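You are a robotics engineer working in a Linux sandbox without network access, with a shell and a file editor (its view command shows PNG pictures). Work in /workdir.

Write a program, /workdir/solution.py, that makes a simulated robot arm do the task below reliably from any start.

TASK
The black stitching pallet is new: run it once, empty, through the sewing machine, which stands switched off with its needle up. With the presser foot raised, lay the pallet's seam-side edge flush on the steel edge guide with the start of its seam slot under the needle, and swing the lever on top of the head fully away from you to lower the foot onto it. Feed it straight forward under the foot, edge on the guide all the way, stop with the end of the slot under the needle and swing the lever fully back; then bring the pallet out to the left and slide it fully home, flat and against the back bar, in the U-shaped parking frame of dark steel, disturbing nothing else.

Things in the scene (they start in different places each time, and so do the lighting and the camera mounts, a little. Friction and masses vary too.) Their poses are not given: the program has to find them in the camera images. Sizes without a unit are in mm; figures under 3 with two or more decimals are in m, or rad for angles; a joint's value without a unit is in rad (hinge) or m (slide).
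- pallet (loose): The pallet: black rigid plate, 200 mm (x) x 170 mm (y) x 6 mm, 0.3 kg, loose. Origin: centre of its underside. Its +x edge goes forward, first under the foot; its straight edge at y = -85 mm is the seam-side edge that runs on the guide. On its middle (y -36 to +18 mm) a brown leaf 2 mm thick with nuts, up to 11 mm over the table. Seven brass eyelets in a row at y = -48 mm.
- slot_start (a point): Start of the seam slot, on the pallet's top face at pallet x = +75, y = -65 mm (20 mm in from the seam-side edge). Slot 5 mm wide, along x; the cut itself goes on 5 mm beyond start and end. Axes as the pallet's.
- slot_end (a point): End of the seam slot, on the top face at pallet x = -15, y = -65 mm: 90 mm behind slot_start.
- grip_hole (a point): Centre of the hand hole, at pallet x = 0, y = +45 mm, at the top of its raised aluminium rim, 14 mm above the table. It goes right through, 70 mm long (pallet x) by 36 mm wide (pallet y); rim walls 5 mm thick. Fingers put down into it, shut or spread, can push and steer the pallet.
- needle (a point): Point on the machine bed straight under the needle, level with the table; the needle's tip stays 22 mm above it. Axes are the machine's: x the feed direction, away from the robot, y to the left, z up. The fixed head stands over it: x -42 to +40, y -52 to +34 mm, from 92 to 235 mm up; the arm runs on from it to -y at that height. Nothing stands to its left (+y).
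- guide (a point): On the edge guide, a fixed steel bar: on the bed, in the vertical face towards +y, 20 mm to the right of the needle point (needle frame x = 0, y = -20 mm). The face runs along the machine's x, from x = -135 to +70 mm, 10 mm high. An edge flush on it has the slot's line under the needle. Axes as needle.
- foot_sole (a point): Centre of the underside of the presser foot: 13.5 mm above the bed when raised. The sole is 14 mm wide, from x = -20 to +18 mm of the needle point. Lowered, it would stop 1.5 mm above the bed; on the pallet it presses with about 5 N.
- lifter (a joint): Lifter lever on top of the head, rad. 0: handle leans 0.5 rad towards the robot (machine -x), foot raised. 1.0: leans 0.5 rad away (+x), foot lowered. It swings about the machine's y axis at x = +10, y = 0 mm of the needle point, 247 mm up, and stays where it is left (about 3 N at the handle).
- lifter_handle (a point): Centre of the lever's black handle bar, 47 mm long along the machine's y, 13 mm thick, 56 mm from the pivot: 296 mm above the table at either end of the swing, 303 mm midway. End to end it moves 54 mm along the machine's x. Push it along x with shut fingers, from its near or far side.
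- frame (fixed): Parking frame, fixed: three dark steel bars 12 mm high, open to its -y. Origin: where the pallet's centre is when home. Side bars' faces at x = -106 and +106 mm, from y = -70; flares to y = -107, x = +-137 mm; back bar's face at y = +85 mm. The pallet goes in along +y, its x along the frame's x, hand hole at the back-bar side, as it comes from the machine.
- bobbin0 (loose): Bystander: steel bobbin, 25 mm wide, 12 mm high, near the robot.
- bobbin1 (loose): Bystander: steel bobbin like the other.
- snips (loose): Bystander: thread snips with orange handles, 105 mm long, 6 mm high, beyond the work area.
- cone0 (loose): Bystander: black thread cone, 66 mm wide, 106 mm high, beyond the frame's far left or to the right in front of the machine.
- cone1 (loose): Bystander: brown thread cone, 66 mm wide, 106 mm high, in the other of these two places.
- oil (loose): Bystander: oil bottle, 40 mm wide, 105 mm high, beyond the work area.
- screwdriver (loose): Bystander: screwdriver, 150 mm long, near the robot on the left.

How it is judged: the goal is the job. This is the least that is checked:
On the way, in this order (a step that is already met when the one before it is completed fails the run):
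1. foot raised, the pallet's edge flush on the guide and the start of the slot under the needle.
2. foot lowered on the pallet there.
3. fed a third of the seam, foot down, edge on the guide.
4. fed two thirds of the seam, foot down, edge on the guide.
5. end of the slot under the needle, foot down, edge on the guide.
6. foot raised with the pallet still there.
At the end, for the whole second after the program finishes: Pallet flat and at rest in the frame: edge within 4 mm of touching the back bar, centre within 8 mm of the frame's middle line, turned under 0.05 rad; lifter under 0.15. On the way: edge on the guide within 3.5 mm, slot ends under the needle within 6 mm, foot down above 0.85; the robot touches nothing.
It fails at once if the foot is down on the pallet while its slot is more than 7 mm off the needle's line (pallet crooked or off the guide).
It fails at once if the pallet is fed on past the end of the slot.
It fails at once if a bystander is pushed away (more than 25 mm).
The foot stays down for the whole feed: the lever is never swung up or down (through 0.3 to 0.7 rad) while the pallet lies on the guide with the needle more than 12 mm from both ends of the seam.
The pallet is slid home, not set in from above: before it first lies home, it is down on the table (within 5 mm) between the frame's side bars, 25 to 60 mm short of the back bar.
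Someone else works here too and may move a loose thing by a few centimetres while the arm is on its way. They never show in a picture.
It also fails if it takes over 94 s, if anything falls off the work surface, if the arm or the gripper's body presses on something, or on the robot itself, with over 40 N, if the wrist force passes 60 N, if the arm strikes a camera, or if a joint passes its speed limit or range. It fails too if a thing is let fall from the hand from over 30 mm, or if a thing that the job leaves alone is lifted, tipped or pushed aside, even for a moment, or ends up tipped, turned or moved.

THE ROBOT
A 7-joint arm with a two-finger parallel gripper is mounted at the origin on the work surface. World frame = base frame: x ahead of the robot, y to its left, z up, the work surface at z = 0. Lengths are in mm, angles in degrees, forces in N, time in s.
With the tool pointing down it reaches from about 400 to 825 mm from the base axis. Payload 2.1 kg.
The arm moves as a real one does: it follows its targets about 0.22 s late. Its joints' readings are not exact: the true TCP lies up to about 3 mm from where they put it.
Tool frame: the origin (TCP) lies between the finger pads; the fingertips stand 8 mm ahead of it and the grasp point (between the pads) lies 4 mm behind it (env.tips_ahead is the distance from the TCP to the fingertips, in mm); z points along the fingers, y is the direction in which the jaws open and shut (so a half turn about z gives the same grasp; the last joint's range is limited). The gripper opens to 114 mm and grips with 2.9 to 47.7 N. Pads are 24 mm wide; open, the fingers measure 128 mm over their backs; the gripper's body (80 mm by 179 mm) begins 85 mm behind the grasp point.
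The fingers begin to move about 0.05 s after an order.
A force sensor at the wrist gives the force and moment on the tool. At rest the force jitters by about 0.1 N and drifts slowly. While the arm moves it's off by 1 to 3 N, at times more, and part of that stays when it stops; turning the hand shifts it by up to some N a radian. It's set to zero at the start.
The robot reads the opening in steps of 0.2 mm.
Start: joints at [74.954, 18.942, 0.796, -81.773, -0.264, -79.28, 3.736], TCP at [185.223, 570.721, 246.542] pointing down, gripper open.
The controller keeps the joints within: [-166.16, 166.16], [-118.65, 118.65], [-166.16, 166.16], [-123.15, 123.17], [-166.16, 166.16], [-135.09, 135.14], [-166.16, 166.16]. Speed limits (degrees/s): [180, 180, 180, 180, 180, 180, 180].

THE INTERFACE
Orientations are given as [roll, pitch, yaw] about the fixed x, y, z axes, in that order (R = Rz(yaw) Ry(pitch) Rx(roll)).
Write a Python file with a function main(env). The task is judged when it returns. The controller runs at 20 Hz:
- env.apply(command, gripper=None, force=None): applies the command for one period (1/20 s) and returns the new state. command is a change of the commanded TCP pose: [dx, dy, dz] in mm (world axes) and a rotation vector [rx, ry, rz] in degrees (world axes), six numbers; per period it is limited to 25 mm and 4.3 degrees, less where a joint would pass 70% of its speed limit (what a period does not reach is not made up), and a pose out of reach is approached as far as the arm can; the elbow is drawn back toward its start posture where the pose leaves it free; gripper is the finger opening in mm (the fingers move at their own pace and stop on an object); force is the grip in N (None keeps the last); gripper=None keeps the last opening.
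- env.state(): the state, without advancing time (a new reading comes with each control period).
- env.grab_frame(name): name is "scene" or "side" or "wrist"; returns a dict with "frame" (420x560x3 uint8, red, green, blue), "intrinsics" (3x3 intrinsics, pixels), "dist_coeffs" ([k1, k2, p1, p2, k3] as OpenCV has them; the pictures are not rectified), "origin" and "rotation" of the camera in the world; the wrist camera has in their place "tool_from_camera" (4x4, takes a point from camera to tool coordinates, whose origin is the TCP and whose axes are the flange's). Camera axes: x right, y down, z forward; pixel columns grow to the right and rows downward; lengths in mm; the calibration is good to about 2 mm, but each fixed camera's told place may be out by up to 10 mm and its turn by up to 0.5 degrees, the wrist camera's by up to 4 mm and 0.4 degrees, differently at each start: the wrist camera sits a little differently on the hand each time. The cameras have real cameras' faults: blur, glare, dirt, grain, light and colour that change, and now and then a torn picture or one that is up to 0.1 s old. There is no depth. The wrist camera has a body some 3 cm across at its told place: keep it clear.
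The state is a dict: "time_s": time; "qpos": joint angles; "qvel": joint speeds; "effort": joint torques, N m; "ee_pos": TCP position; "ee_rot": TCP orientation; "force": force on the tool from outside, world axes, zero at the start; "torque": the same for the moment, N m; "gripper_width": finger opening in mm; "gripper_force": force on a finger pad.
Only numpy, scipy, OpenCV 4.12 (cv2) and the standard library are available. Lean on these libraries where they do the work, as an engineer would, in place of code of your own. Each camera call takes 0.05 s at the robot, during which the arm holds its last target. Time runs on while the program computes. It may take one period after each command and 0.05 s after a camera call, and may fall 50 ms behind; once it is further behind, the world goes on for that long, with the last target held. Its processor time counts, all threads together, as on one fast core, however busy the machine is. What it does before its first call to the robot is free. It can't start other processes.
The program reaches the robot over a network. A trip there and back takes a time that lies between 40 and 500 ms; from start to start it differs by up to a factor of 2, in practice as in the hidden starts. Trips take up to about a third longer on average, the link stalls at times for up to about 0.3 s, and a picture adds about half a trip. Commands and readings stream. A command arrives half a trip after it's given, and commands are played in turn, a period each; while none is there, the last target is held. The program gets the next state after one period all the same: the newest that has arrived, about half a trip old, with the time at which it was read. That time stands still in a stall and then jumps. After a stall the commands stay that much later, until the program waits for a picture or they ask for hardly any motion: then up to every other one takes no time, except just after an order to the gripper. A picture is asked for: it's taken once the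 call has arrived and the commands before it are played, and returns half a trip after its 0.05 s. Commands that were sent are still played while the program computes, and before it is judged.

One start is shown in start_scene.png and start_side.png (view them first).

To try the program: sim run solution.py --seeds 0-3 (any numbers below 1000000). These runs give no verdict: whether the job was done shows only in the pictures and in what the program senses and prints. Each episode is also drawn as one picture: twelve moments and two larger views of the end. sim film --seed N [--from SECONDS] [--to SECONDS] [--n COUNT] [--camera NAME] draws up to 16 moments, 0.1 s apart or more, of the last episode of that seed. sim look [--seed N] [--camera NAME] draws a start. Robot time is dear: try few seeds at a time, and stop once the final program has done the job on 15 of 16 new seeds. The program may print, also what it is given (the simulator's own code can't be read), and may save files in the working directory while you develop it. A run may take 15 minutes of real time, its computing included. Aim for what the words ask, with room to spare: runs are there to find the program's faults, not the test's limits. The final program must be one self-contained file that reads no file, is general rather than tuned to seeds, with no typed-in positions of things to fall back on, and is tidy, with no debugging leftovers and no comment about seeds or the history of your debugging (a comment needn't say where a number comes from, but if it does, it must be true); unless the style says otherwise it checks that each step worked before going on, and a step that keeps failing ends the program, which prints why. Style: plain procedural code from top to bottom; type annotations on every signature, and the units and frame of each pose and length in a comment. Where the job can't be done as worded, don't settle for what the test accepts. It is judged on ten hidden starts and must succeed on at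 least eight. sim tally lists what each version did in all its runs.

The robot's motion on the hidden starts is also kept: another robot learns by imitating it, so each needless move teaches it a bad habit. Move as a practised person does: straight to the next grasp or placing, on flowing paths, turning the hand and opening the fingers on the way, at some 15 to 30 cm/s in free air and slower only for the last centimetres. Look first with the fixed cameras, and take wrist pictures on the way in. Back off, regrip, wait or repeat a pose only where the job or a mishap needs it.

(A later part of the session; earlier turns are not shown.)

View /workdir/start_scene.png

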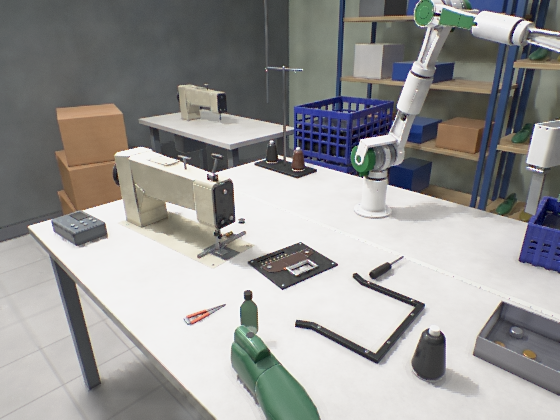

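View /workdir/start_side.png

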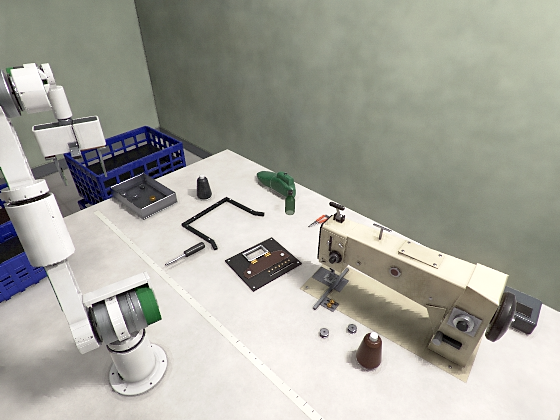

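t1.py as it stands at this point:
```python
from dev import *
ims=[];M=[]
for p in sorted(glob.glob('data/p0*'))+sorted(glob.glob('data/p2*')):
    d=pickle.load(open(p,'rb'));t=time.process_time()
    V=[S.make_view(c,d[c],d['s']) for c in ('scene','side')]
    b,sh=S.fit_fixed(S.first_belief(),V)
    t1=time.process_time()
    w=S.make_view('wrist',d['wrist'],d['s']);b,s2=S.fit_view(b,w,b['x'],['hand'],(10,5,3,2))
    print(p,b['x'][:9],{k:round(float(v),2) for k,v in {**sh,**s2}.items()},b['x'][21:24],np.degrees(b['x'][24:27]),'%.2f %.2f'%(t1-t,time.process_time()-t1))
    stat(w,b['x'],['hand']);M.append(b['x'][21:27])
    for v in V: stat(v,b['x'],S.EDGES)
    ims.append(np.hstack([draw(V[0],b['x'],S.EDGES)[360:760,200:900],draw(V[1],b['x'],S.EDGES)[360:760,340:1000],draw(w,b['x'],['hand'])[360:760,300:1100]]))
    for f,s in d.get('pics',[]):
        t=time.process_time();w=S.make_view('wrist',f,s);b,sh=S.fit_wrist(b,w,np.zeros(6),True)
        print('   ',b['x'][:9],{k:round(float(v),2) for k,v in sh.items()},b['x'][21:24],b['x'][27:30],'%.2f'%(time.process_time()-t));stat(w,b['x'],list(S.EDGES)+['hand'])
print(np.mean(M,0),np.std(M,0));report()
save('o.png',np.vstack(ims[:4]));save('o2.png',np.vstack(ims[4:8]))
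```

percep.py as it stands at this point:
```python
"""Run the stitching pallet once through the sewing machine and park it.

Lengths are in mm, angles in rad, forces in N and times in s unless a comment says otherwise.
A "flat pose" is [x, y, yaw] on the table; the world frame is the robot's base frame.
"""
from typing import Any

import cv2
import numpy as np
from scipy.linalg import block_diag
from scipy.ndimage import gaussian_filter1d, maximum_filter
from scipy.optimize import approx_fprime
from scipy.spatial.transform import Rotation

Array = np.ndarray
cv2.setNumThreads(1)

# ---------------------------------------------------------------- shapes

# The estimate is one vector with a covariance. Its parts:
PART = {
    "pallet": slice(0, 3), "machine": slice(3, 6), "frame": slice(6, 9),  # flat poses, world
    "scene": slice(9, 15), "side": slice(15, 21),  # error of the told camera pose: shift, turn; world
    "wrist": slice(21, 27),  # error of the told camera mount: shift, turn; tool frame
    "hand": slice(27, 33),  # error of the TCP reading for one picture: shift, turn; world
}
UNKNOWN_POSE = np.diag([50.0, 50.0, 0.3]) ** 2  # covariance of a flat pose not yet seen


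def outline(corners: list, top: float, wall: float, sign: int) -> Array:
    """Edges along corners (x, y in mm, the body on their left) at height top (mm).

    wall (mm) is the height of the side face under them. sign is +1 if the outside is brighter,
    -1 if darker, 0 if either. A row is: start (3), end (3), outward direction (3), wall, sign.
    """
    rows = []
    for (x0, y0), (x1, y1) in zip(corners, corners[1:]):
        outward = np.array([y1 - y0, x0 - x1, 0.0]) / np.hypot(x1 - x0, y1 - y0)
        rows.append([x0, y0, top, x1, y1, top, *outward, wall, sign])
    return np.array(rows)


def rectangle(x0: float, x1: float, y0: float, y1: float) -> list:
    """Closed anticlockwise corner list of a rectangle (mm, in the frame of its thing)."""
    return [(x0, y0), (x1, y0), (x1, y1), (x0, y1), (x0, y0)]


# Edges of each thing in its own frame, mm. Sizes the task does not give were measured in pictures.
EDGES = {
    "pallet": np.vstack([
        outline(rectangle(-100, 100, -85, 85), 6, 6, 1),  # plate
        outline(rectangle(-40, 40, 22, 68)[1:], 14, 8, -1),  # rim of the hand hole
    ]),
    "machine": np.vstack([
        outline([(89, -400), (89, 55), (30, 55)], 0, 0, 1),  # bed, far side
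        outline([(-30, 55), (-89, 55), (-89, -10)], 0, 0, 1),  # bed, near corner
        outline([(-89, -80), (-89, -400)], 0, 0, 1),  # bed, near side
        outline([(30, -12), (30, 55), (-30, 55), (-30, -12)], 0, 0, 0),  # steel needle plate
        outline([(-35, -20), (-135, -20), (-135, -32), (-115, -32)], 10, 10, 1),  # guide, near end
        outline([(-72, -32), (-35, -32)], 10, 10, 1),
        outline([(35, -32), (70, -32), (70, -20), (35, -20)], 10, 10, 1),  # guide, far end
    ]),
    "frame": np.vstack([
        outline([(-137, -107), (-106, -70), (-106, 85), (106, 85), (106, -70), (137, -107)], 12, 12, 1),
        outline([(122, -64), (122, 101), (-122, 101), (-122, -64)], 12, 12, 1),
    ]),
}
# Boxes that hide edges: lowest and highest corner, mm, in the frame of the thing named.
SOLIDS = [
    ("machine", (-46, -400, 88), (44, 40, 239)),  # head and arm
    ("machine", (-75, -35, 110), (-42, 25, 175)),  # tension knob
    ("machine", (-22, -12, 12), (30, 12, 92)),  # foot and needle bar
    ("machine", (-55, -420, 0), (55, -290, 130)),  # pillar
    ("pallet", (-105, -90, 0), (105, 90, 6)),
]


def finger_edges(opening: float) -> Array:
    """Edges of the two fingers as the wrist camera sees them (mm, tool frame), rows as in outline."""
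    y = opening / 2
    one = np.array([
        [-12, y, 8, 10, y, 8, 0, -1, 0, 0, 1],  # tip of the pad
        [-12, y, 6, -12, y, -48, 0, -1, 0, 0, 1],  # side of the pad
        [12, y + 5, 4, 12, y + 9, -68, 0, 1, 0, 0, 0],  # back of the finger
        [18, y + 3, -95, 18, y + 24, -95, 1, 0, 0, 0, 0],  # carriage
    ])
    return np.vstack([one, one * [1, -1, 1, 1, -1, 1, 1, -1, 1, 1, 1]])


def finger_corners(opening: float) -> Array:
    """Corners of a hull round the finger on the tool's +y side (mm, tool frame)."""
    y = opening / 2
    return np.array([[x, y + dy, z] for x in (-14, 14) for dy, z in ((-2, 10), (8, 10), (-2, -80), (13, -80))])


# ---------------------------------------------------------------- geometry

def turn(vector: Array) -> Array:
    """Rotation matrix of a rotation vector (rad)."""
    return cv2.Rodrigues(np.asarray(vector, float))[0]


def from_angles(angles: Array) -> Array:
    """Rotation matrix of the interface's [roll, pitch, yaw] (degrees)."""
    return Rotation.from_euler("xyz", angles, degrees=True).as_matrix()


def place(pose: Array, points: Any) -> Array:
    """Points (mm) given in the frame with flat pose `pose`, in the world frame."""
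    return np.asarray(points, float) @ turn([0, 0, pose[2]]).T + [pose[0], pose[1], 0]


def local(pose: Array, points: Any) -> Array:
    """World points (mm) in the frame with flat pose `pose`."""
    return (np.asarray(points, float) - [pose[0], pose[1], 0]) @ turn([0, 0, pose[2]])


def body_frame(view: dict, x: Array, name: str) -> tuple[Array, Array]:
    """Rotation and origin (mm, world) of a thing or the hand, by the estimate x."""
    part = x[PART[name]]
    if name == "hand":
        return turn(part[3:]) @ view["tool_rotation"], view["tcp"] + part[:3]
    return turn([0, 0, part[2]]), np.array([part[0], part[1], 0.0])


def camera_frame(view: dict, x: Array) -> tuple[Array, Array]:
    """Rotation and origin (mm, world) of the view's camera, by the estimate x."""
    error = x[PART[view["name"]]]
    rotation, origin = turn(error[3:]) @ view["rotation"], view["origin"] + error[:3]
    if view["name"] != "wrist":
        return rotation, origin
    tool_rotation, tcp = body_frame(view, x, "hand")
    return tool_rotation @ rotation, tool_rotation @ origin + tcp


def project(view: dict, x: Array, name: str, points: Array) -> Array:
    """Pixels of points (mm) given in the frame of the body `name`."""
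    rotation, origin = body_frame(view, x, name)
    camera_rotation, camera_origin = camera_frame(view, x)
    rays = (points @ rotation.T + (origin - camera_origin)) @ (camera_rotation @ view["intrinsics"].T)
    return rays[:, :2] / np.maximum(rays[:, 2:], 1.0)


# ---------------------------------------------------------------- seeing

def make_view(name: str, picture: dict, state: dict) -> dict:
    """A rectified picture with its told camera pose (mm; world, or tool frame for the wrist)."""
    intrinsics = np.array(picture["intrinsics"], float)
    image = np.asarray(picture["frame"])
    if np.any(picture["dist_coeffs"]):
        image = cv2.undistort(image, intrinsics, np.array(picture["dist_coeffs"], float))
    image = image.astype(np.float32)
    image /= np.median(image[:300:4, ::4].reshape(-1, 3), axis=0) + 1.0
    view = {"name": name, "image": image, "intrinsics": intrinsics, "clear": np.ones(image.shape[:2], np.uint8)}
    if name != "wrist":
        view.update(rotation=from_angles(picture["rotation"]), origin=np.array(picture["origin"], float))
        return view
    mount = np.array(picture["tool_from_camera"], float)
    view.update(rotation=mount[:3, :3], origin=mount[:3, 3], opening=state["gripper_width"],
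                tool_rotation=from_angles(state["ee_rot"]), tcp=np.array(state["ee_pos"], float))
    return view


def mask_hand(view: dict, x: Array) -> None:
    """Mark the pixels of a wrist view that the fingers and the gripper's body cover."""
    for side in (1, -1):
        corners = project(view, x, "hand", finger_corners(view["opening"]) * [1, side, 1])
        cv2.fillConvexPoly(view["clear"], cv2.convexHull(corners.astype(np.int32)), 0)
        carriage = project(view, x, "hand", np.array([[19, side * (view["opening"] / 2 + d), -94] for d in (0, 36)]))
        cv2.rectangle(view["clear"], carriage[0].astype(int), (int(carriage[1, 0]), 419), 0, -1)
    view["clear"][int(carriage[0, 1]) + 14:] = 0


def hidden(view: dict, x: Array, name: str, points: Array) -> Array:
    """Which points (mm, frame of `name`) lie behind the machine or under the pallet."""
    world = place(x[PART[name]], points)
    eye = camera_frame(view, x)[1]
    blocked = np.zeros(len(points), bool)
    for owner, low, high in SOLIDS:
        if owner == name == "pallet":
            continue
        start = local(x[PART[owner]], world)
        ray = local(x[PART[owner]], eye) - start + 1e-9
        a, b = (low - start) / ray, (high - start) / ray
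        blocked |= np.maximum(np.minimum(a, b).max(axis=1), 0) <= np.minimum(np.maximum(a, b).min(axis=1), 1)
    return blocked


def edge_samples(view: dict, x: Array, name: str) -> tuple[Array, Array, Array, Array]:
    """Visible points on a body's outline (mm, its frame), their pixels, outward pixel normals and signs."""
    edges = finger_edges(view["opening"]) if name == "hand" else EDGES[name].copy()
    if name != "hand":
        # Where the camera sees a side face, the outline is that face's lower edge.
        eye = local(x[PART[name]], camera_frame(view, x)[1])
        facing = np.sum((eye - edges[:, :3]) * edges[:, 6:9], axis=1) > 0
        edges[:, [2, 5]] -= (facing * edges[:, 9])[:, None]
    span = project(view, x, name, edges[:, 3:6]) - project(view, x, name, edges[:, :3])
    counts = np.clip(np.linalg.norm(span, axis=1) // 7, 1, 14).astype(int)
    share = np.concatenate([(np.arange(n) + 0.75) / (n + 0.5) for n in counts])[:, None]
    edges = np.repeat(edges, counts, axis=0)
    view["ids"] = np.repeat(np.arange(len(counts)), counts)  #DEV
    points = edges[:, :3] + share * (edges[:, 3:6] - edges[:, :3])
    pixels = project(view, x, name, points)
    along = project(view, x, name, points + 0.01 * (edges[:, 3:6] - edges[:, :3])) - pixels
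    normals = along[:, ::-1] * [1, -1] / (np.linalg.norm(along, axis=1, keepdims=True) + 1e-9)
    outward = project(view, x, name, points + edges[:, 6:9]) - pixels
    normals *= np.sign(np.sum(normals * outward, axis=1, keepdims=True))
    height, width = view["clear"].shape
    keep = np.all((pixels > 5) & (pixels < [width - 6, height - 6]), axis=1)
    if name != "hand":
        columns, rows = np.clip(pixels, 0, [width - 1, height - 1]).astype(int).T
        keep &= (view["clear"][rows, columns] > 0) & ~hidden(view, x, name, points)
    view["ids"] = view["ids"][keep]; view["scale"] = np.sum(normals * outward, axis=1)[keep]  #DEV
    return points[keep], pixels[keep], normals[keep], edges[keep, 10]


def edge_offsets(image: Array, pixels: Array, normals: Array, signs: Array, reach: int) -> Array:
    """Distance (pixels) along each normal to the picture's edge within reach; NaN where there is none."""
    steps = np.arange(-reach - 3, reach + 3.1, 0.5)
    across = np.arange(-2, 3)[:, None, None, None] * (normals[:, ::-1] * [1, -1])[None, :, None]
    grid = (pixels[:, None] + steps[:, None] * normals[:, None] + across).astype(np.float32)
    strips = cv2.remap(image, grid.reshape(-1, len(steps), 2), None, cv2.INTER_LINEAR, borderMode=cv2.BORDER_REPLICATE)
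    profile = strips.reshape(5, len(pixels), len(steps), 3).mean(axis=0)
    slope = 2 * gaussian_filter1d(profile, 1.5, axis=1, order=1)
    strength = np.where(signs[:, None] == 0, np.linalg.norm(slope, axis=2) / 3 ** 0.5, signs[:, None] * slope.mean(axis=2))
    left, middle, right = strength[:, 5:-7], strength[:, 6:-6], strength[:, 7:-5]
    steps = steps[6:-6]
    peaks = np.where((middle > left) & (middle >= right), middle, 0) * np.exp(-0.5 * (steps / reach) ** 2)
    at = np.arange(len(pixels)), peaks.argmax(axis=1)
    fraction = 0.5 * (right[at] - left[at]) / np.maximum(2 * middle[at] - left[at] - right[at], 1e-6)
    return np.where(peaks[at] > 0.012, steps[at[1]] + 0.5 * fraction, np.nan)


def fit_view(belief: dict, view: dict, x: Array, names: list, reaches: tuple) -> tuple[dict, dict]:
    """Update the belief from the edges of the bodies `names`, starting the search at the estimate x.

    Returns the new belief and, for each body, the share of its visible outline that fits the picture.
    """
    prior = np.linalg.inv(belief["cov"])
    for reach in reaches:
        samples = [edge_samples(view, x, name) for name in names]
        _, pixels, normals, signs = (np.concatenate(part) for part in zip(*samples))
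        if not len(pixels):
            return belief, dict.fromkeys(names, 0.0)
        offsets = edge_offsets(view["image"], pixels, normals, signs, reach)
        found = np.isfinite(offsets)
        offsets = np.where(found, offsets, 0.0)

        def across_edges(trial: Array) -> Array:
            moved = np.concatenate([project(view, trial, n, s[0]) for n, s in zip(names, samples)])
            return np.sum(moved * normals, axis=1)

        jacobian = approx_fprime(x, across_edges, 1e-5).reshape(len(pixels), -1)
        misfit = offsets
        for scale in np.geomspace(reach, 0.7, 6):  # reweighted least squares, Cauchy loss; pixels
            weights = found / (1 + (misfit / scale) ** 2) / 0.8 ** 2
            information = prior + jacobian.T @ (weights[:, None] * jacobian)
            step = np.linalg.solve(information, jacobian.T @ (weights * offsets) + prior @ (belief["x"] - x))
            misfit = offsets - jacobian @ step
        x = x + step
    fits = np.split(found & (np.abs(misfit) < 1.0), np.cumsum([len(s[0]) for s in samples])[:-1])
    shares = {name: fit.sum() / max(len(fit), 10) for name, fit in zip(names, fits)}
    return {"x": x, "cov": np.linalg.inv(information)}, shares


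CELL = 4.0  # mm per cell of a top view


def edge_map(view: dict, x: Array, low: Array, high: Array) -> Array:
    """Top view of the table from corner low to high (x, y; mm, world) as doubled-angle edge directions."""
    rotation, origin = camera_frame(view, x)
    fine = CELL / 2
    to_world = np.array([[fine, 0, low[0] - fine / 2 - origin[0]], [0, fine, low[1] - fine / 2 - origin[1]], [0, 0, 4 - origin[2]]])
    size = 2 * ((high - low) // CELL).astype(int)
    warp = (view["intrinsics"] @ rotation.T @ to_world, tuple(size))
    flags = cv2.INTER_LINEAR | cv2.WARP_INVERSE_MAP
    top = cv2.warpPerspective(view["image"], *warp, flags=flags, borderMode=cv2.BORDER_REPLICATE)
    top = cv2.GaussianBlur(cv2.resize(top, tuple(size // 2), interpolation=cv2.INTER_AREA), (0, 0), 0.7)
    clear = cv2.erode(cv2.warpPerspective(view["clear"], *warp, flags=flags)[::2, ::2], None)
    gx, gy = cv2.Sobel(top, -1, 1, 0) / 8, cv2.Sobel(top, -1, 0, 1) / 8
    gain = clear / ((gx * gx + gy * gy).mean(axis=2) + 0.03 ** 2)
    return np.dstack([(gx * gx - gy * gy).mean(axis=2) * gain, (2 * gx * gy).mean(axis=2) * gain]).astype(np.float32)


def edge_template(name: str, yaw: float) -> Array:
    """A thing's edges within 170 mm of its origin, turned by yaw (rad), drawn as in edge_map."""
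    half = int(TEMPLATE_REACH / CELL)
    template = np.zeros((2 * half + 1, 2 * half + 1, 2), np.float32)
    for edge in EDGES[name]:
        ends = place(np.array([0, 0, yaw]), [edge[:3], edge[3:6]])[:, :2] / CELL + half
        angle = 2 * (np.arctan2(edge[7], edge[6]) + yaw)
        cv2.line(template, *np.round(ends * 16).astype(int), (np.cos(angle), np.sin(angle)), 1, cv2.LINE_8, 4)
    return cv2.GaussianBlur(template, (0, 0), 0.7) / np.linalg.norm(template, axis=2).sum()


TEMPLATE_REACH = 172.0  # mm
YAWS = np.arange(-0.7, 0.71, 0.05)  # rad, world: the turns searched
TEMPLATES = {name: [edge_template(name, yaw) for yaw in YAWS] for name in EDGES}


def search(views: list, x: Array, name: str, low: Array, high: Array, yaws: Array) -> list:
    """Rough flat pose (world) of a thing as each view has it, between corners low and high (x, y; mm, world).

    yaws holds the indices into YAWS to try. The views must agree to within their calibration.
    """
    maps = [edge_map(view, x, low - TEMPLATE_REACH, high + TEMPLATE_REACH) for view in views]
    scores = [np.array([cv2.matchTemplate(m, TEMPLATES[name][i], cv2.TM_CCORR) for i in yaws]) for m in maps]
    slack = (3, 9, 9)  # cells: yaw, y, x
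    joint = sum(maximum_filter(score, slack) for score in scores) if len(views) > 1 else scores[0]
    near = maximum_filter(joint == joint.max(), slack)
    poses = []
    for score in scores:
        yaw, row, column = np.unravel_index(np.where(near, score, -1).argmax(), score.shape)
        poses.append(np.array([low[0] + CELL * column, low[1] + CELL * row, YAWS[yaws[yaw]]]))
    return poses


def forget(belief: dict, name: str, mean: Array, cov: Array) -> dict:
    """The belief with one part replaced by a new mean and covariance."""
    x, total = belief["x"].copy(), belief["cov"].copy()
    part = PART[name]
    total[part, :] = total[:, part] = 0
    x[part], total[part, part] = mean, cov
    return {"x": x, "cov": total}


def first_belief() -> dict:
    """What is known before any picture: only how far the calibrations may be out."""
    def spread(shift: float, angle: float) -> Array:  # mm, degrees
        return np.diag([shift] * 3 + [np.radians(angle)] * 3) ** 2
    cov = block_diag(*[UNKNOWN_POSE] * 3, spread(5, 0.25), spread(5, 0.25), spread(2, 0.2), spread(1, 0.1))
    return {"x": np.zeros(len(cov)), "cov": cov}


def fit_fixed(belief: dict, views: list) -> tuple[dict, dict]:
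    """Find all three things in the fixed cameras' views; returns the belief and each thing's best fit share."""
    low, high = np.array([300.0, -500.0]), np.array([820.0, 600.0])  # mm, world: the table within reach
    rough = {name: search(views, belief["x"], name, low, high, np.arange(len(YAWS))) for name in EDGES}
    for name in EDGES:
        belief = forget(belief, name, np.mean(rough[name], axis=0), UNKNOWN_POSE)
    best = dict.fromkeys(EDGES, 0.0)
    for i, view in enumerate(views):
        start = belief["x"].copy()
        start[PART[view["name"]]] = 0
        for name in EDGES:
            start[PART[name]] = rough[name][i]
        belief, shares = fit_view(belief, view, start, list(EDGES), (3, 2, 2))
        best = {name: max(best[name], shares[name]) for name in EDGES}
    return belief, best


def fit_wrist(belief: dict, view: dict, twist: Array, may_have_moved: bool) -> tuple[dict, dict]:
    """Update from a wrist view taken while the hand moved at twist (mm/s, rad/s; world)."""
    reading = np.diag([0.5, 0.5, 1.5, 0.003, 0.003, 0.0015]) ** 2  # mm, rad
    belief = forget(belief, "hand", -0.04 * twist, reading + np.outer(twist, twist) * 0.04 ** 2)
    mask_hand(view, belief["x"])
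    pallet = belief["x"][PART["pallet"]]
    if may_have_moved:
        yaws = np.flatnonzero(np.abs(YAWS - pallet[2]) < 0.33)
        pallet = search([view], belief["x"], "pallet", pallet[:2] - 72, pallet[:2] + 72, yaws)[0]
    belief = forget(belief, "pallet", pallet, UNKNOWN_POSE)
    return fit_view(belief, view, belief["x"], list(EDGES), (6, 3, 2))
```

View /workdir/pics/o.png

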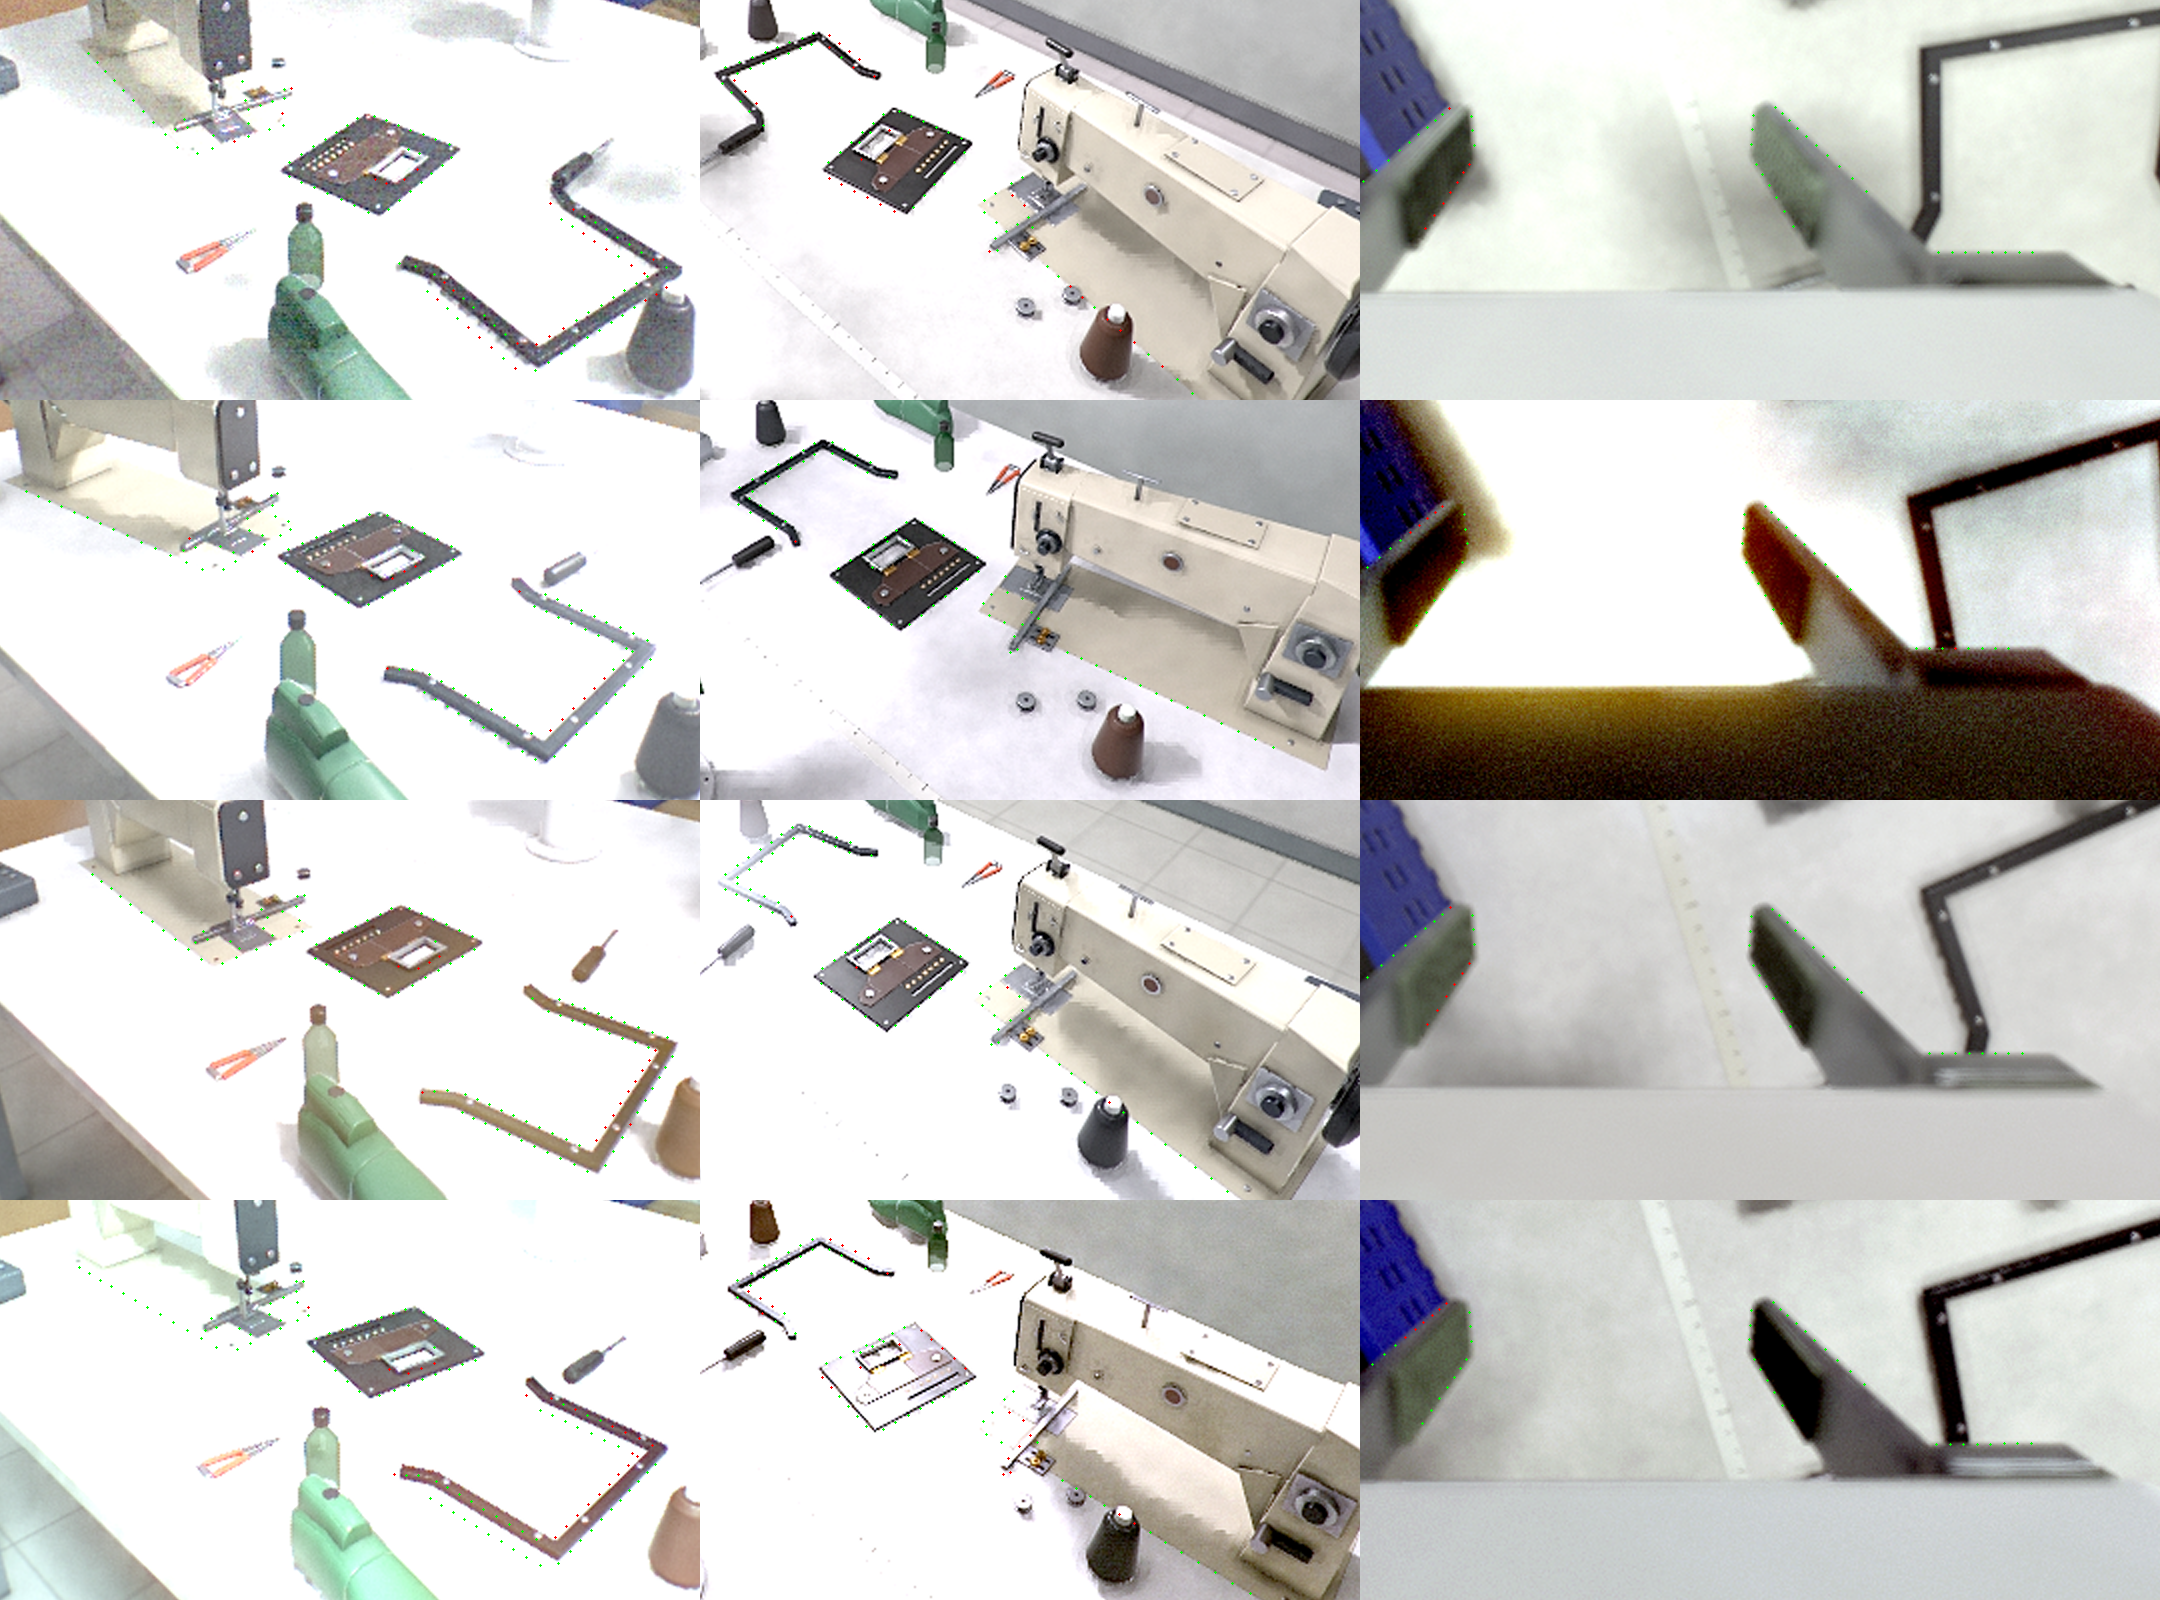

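```bash
cd /workdir; python3 - <<'E'
s=open('percep.py').read()
s=s.replace("[(89, -400), (89, 55), (30, 55)]","[(86, -400), (86, 55), (31, 55)]").replace("[(-30, 55), (-89, 55), (-89, -10)]","[(-31, 55), (-93, 55), (-93, -10)]").replace("[(-89, -80), (-89, -400)]","[(-93, -80), (-93, -400)]").replace("[(30, -12), (30, 55), (-30, 55), (-30, -12)]","[(31, -12), (31, 54), (-31, 54), (-31, -12)]")
s=s.replace("list(EDGES), (3, 2, 2))","list(EDGES), (7, 4, 2, 2))")
s=s.replace("[(122, -64), (122, 101), (-122, 101), (-122, -64)]","[(120, -64), (120, 99), (-120, 99), (-120, -64)]")
s=s.replace("[(-137, -107), (-106, -70), (-106, 85), (106, 85), (106, -70), (137, -107)]","[(137, -107), (106, -70), (106, 85), (-106, 85), (-106, -70), (-137, -107)][::-1]").replace("[(137, -107), (106, -70), (106, 85), (-106, 85), (-106, -70), (-137, -107)][::-1]","[(-137, -107), (-106, -70), (-106, 85), (106, 85), (106, -70), (137, -107)]")
open('percep.py','w').write(s)
E
OMP_NUM_THREADS=1 python3 t1.py
```

```text
data/p0_0_1115.pkl [ 515.633   45.984    0.144  602.591 -188.008   -0.162  538.484  351.287   -0.153] {'pallet': 0.96, 'machine': 0.93, 'frame': 0.97, 'hand': 0.8} [-0.715 -1.07   0.843] [-0.11  -0.003  0.176] 1.05 0.01
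data/p0_0_1116.pkl [ 497.536   30.93    -0.058  601.856 -153.808    0.14   545.137  323.817    0.01 ] {'pallet': 1.0, 'machine': 1.0, 'frame': 0.97, 'hand': 0.75} [-0.701  2.071 -0.543] [-0.11  -0.007  0.045] 1.09 0.01
data/p0_2_1444.pkl [ 484.891   25.745   -0.023  611.176 -177.054   -0.09   562.664  352.933    0.144] {'pallet': 0.97, 'machine': 1.0, 'frame': 0.97, 'hand': 0.85} [ 0.018 -0.351 -0.742] [ 0.162  0.003 -0.16 ] 1.07 0.01
data/p0_2_1445.pkl [ 486.39    35.648   -0.216  576.481 -185.977    0.026  555.149  330.205    0.007] {'pallet': 1.0, 'machine': 1.0, 'frame': 0.95, 'hand': 0.89} [-2.508 -0.297  1.043] [-0.151 -0.04   0.237] 1.04 0.01
data/p0_2_1446.pkl [ 507.355   30.161   -0.205  623.413 -174.897   -0.132  558.608  340.78    -0.003] {'pallet': 0.97, 'machine': 1.0, 'frame': 0.97, 'hand': 0.74} [-3.225 -0.327  5.445] [-0.192 -0.129  0.296] 1.07 0.01
data/p0_2_1447.pkl [ 482.06    45.96     0.223  619.02  -177.3     -0.087  533.774  352.556    0.13 ] {'pallet': 0.97, 'machine': 0.97, 'frame': 0.97, 'hand': 0.66} [-4.589 -1.199  5.992] [ 0.117 -0.151  0.   ] 1.07 0.01
data/p0_6_2105.pkl [ 533.398   42.321   -0.108  606.36  -178.73    -0.04   554.276  332.361    0.11 ] {'pallet': 0.97, 'machine': 0.96, 'frame': 0.97, 'hand': 0.77} [-2.128 -1.386  1.884] [-0.052 -0.041  0.147] 1.04 0.01
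data/p0_6_2108.pkl [ 491.665   51.299    0.208  603.041 -147.204   -0.087  553.72   343.446   -0.066] {'pallet': 0.96, 'machine': 1.0, 'frame': 0.97, 'hand': 0.8} [-2.319  0.778  0.17 ] [-0.11  -0.054  0.159] 1.08 0.01
data/p2_3528.pkl [ 515.633   45.984    0.144  602.591 -188.008   -0.162  538.484  351.287   -0.153] {'pallet': 0.96, 'machine': 0.93, 'frame': 0.97, 'hand': 0.8} [-0.715 -1.07   0.843] [-0.11  -0.003  0.176] 1.03 0.01
    [ 521.688   44.578    0.147  608.704 -190.863   -0.159  542.394  347.265   -0.152] {'pallet': 0.98, 'machine': 1.0, 'frame': 0.1} [-0.616 -0.787  0.8  ] [-0.061  0.048  1.48 ] 0.04
    [ 521.468   45.231    0.149  608.962 -189.961   -0.156  542.259  347.673   -0.151] {'pallet': 0.77, 'machine': 0.83, 'frame': 0.0} [-0.703 -0.823  0.781] [-0.043 -0.062  1.72 ] 0.05
    [ 521.809   44.903    0.148  609.529 -189.415   -0.156  542.423  347.855   -0.15 ] {'pallet': 0.79, 'machine': 0.87, 'frame': 0.0} [-0.689 -1.016  0.775] [-0.224 -0.194  0.354] 0.05
    [ 521.364   44.281    0.144  609.36  -189.202   -0.156  542.315  348.092   -0.151] {'pallet': 0.85, 'machine': 1.0, 'frame': 0.0} [-0.753 -1.068  0.767] [ 0.24  -0.054  0.57 ] 0.04
    [ 521.685   43.101    0.148  609.305 -189.188   -0.156  542.255  348.101   -0.151] {'pallet': 0.89, 'machine': 0.9, 'frame': 0.0} [-0.719 -1.17   0.763] [ 0.239 -0.056  0.126] 0.05
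    [ 522.667   43.495    0.148  609.661 -188.657   -0.153  542.223  348.198   -0.15 ] {'pallet': 0.72, 'machine': 0.74, 'frame': 0.0} [-0.709 -1.274  0.672] [-0.518 -0.326 -0.151] 0.05
data/p2_3529.pkl [ 486.39    35.648   -0.216  576.481 -185.977    0.026  555.149  330.205    0.007] {'pallet': 1.0, 'machine': 1.0, 'frame': 0.95, 'hand': 0.89} [-2.508 -0.297  1.043] [-0.151 -0.04   0.237] 1.06 0.01
    [ 473.721   52.799   -0.217  576.516 -191.601    0.026  555.347  324.904    0.008] {'pallet': 0.89, 'machine': 0.95, 'frame': 0.23} [-2.59  -0.376  1.024] [0.009 0.085 0.789] 0.04
    [ 473.132   52.882   -0.216  576.197 -191.148    0.025  555.21   325.14     0.008] {'pallet': 1.0, 'machine': 1.0, 'frame': 0.0} [-2.611 -0.388  1.001] [ 0.067 -0.048  1.217] 0.04
    [ 472.469   53.558   -0.209  576.195 -191.052    0.026  555.088  324.996    0.008] {'pallet': 0.62, 'machine': 0.82, 'frame': 0.0} [-2.346 -0.393  0.98 ] [ 0.012 -0.2   -0.684] 0.04
    [ 472.961   51.898   -0.219  575.816 -191.2      0.025  554.995  324.952    0.008] {'pallet': 0.86, 'machine': 0.76, 'frame': 0.0} [-2.454 -0.184  1.001] [0.216 0.159 0.158] 0.04
    [ 473.538   51.589   -0.217  575.804 -191.248    0.024  555.101  325.038    0.008] {'pallet': 0.94, 'machine': 0.97, 'frame': 0.0} [-2.504 -0.322  0.998] [0.175 0.089 0.223] 0.04
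    [ 472.29    48.443   -0.218  575.857 -191.289    0.025  555.01   324.944    0.008] {'pallet': 0.92, 'machine': 0.72, 'frame': 0.0} [-2.564 -0.163  1.043] [-0.278  0.154 -3.056] 0.04
[-1.939 -0.315  1.598 -0.001 -0.001  0.002] [1.337 0.998 2.192 0.002 0.001 0.002]
('frame', 0, 'scene') [-137.0, -107.0, 12.0, -106.0, -70.0, 12.0] 10 med 4.21 mad 0.55
('frame', 0, 'side') [-137.0, -107.0, 12.0, -106.0, -70.0, 12.0] 10 med 6.50 mad 1.30
('frame', 0, 'wrist') [-137.0, -107.0, 12.0, -106.0, -70.0, 12.0] 1 med 0.39 mad 0.00
('frame', 1, 'scene') [-106.0, -70.0, 12.0, -106.0, 85.0, 12.0] 10 med -1.02 mad 0.50
('frame', 1, 'side') [-106.0, -70.0, 12.0, -106.0, 85.0, 12.0] 10 med -0.60 mad 0.15
('frame', 2, 'scene') [-106.0, 85.0, 12.0, 106.0, 85.0, 12.0] 10 med -1.15 mad 0.23
('frame', 2, 'side') [-106.0, 85.0, 12.0, 106.0, 85.0, 12.0] 10 med -1.24 mad 0.38
('frame', 3, 'scene') [106.0, 85.0, 12.0, 106.0, -70.0, 12.0] 10 med -0.82 mad 0.22
('frame', 3, 'side') [106.0, 85.0, 12.0, 106.0, -70.0, 12.0] 10 med -0.41 mad 0.06
('frame', 4, 'scene') [106.0, -70.0, 12.0, 137.0, -107.0, 12.0] 10 med 4.33 mad 0.33
('frame', 4, 'side') [106.0, -70.0, 12.0, 137.0, -107.0, 12.0] 10 med 5.25 mad 0.68
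('frame', 4, 'wrist') [106.0, -70.0, 12.0, 137.0, -107.0, 12.0] 2 med 0.64 mad 0.37
('frame', 5, 'scene') [120.0, -64.0, 12.0, 120.0, 99.0, 12.0] 10 med -0.34 mad 0.30
('frame', 5, 'side') [120.0, -64.0, 12.0, 120.0, 99.0, 12.0] 10 med -0.86 mad 0.62
('frame', 6, 'scene') [120.0, 99.0, 12.0, -120.0, 99.0, 12.0] 10 med -0.53 mad 0.14
('frame', 6, 'side') [120.0, 99.0, 12.0, -120.0, 99.0, 12.0] 10 med -0.79 mad 0.20
('frame', 7, 'scene') [-120.0, 99.0, 12.0, -120.0, -64.0, 12.0] 10 med -0.52 mad 0.37
('frame', 7, 'side') [-120.0, 99.0, 12.0, -120.0, -64.0, 12.0] 10 med -0.37 mad 0.45
('hand', 0, 'wrist') [-12.0, 0.0, 8.0, 10.0, 0.0, 8.0] 22 med -0.32 mad 0.21
('hand', 1, 'wrist') [-12.0, 0.0, 6.0, -12.0, 0.0, -48.0] 22 med -0.01 mad 0.16
('hand', 2, 'wrist') [12.0, 5.0, 4.0, 12.0, 9.0, -68.0] 22 med 0.01 mad 0.10
('hand', 3, 'wrist') [18.0, 3.0, -95.0, 18.0, 24.0, -95.0] 22 med 0.03 mad 0.03
('hand', 4, 'wrist') [-12.0, -0.0, 8.0, 10.0, -0.0, 8.0] 22 med -0.37 mad 0.33
('hand', 5, 'wrist') [-12.0, -0.0, 6.0, -12.0, -0.0, -48.0] 22 med 0.70 mad 0.21
('hand', 6, 'wrist') [12.0, -5.0, 4.0, 12.0, -9.0, -68.0] 22 med 0.84 mad 0.42
('hand', 7, 'wrist') [18.0, -3.0, -95.0, 18.0, -24.0, -95.0] 22 med 0.00 mad 0.16
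('machine', 0, 'scene') [86.0, -400.0, 0.0, 86.0, 55.0, 0.0] 10 med 0.13 mad 0.06
('machine', 0, 'wrist') [86.0, -400.0, 0.0, 86.0, 55.0, 0.0] 9 med -0.63 mad 0.37
('machine', 1, 'scene') [86.0, 55.0, 0.0, 31.0, 55.0, 0.0] 10 med -0.07 mad 0.23
('machine', 1, 'wrist') [86.0, 55.0, 0.0, 31.0, 55.0, 0.0] 10 med 0.34 mad 0.58
('machine', 2, 'scene') [-31.0, 55.0, 0.0, -93.0, 55.0, 0.0] 10 med -0.06 mad 0.26
('machine', 2, 'side') [-31.0, 55.0, 0.0, -93.0, 55.0, 0.0] 10 med 0.12 mad 0.16
('machine', 2, 'wrist') [-31.0, 55.0, 0.0, -93.0, 55.0, 0.0] 12 med 0.23 mad 0.49
('machine', 3, 'scene') [-93.0, 55.0, 0.0, -93.0, -10.0, 0.0] 10 med 0.75 mad 0.56
('machine', 3, 'side') [-93.0, 55.0, 0.0, -93.0, -10.0, 0.0] 10 med 0.73 mad 0.48
('machine', 3, 'wrist') [-93.0, 55.0, 0.0, -93.0, -10.0, 0.0] 11 med 0.95 mad 0.28
('machine', 4, 'scene') [-93.0, -80.0, 0.0, -93.0, -400.0, 0.0] 3 med 0.81 mad 0.00
('machine', 4, 'side') [-93.0, -80.0, 0.0, -93.0, -400.0, 0.0] 10 med 0.12 mad 0.07
('machine', 4, 'wrist') [-93.0, -80.0, 0.0, -93.0, -400.0, 0.0] 4 med -0.32 mad 0.35
('machine', 5, 'scene') [31.0, -12.0, 0.0, 31.0, 54.0, 0.0] 10 med -0.21 mad 0.54
('machine', 5, 'wrist') [31.0, -12.0, 0.0, 31.0, 54.0, 0.0] 9 med 0.76 mad 0.77
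('machine', 6, 'scene') [31.0, 54.0, 0.0, -31.0, 54.0, 0.0] 10 med -3.48 mad 1.17
('machine', 6, 'side') [31.0, 54.0, 0.0, -31.0, 54.0, 0.0] 10 med -0.21 mad 0.33
('machine', 6, 'wrist') [31.0, 54.0, 0.0, -31.0, 54.0, 0.0] 10 med -0.84 mad 0.63
('machine', 7, 'scene') [-31.0, 54.0, 0.0, -31.0, -12.0, 0.0] 10 med -0.27 mad 0.38
('machine', 7, 'side') [-31.0, 54.0, 0.0, -31.0, -12.0, 0.0] 10 med -4.22 mad 0.81
('machine', 7, 'wrist') [-31.0, 54.0, 0.0, -31.0, -12.0, 0.0] 10 med -0.28 mad 0.49
('machine', 8, 'scene') [-35.0, -20.0, 10.0, -135.0, -20.0, 10.0] 10 med -0.19 mad 0.34
('machine', 8, 'side') [-35.0, -20.0, 10.0, -135.0, -20.0, 10.0] 10 med -0.62 mad 0.92
('machine', 8, 'wrist') [-35.0, -20.0, 10.0, -135.0, -20.0, 10.0] 11 med 0.04 mad 1.11
('machine', 9, 'scene') [-135.0, -20.0, 10.0, -135.0, -32.0, 10.0] 10 med -3.88 mad 0.69
('machine', 9, 'side') [-135.0, -20.0, 10.0, -135.0, -32.0, 10.0] 10 med -0.90 mad 0.28
('machine', 9, 'wrist') [-135.0, -20.0, 10.0, -135.0, -32.0, 10.0] 8 med 0.01 mad 0.79
('machine', 10, 'scene') [-135.0, -32.0, 10.0, -115.0, -32.0, 10.0] 10 med -1.56 mad 1.00
('machine', 10, 'side') [-135.0, -32.0, 10.0, -115.0, -32.0, 10.0] 10 med -1.03 mad 0.32
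('machine', 10, 'wrist') [-135.0, -32.0, 10.0, -115.0, -32.0, 10.0] 8 med -0.55 mad 0.89
('machine', 11, 'scene') [-72.0, -32.0, 10.0, -35.0, -32.0, 10.0] 7 med -4.15 mad 3.01
('machine', 11, 'side') [-72.0, -32.0, 10.0, -35.0, -32.0, 10.0] 10 med -0.22 mad 0.67
('machine', 11, 'wrist') [-72.0, -32.0, 10.0, -35.0, -32.0, 10.0] 7 med 0.67 mad 2.35
('machine', 12, 'scene') [35.0, -32.0, 10.0, 70.0, -32.0, 10.0] 10 med -2.65 mad 1.16
('machine', 12, 'wrist') [35.0, -32.0, 10.0, 70.0, -32.0, 10.0] 2 med -2.58 mad 0.23
('machine', 13, 'scene') [70.0, -32.0, 10.0, 70.0, -20.0, 10.0] 10 med -0.30 mad 0.39
('machine', 13, 'wrist') [70.0, -32.0, 10.0, 70.0, -20.0, 10.0] 3 med 0.75 mad 1.18
('machine', 14, 'scene') [70.0, -20.0, 10.0, 35.0, -20.0, 10.0] 10 med 0.35 mad 0.76
('machine', 14, 'wrist') [70.0, -20.0, 10.0, 35.0, -20.0, 10.0] 3 med 0.63 mad 0.05
('pallet', 0, 'scene') [-100.0, -85.0, 6.0, 100.0, -85.0, 6.0] 10 med -0.85 mad 0.38
('pallet', 0, 'side') [-100.0, -85.0, 6.0, 100.0, -85.0, 6.0] 10 med -0.08 mad 0.18
('pallet', 0, 'wrist') [-100.0, -85.0, 6.0, 100.0, -85.0, 6.0] 12 med 0.29 mad 0.59
('pallet', 1, 'scene') [100.0, -85.0, 6.0, 100.0, 85.0, 6.0] 10 med -0.16 mad 0.11
('pallet', 1, 'side') [100.0, -85.0, 6.0, 100.0, 85.0, 6.0] 10 med -0.46 mad 0.57
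('pallet', 1, 'wrist') [100.0, -85.0, 6.0, 100.0, 85.0, 6.0] 12 med -0.24 mad 0.13
('pallet', 2, 'scene') [100.0, 85.0, 6.0, -100.0, 85.0, 6.0] 10 med -0.36 mad 0.28
('pallet', 2, 'side') [100.0, 85.0, 6.0, -100.0, 85.0, 6.0] 10 med -0.12 mad 0.33
('pallet', 2, 'wrist') [100.0, 85.0, 6.0, -100.0, 85.0, 6.0] 10 med -0.02 mad 0.19
('pallet', 3, 'scene') [-100.0, 85.0, 6.0, -100.0, -85.0, 6.0] 10 med -0.95 mad 0.06
('pallet', 3, 'side') [-100.0, 85.0, 6.0, -100.0, -85.0, 6.0] 10 med -0.09 mad 0.34
('pallet', 3, 'wrist') [-100.0, 85.0, 6.0, -100.0, -85.0, 6.0] 11 med -0.18 mad 0.13
('pallet', 4, 'scene') [40.0, 22.0, 14.0, 40.0, 68.0, 14.0] 10 med -8.05 mad 0.92
('pallet', 4, 'side') [40.0, 22.0, 14.0, 40.0, 68.0, 14.0] 10 med 0.84 mad 0.37
('pallet', 4, 'wrist') [40.0, 22.0, 14.0, 40.0, 68.0, 14.0] 12 med 0.26 mad 0.43
('pallet', 5, 'scene') [40.0, 68.0, 14.0, -40.0, 68.0, 14.0] 10 med -7.38 mad 2.47
('pallet', 5, 'side') [40.0, 68.0, 14.0, -40.0, 68.0, 14.0] 10 med 0.43 mad 0.64
('pallet', 5, 'wrist') [40.0, 68.0, 14.0, -40.0, 68.0, 14.0] 10 med 0.53 mad 0.17
('pallet', 6, 'scene') [-40.0, 68.0, 14.0, -40.0, 22.0, 14.0] 10 med 0.33 mad 0.61
('pallet', 6, 'side') [-40.0, 68.0, 14.0, -40.0, 22.0, 14.0] 10 med -4.53 mad 0.70
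('pallet', 6, 'wrist') [-40.0, 68.0, 14.0, -40.0, 22.0, 14.0] 11 med 0.21 mad 0.10
```

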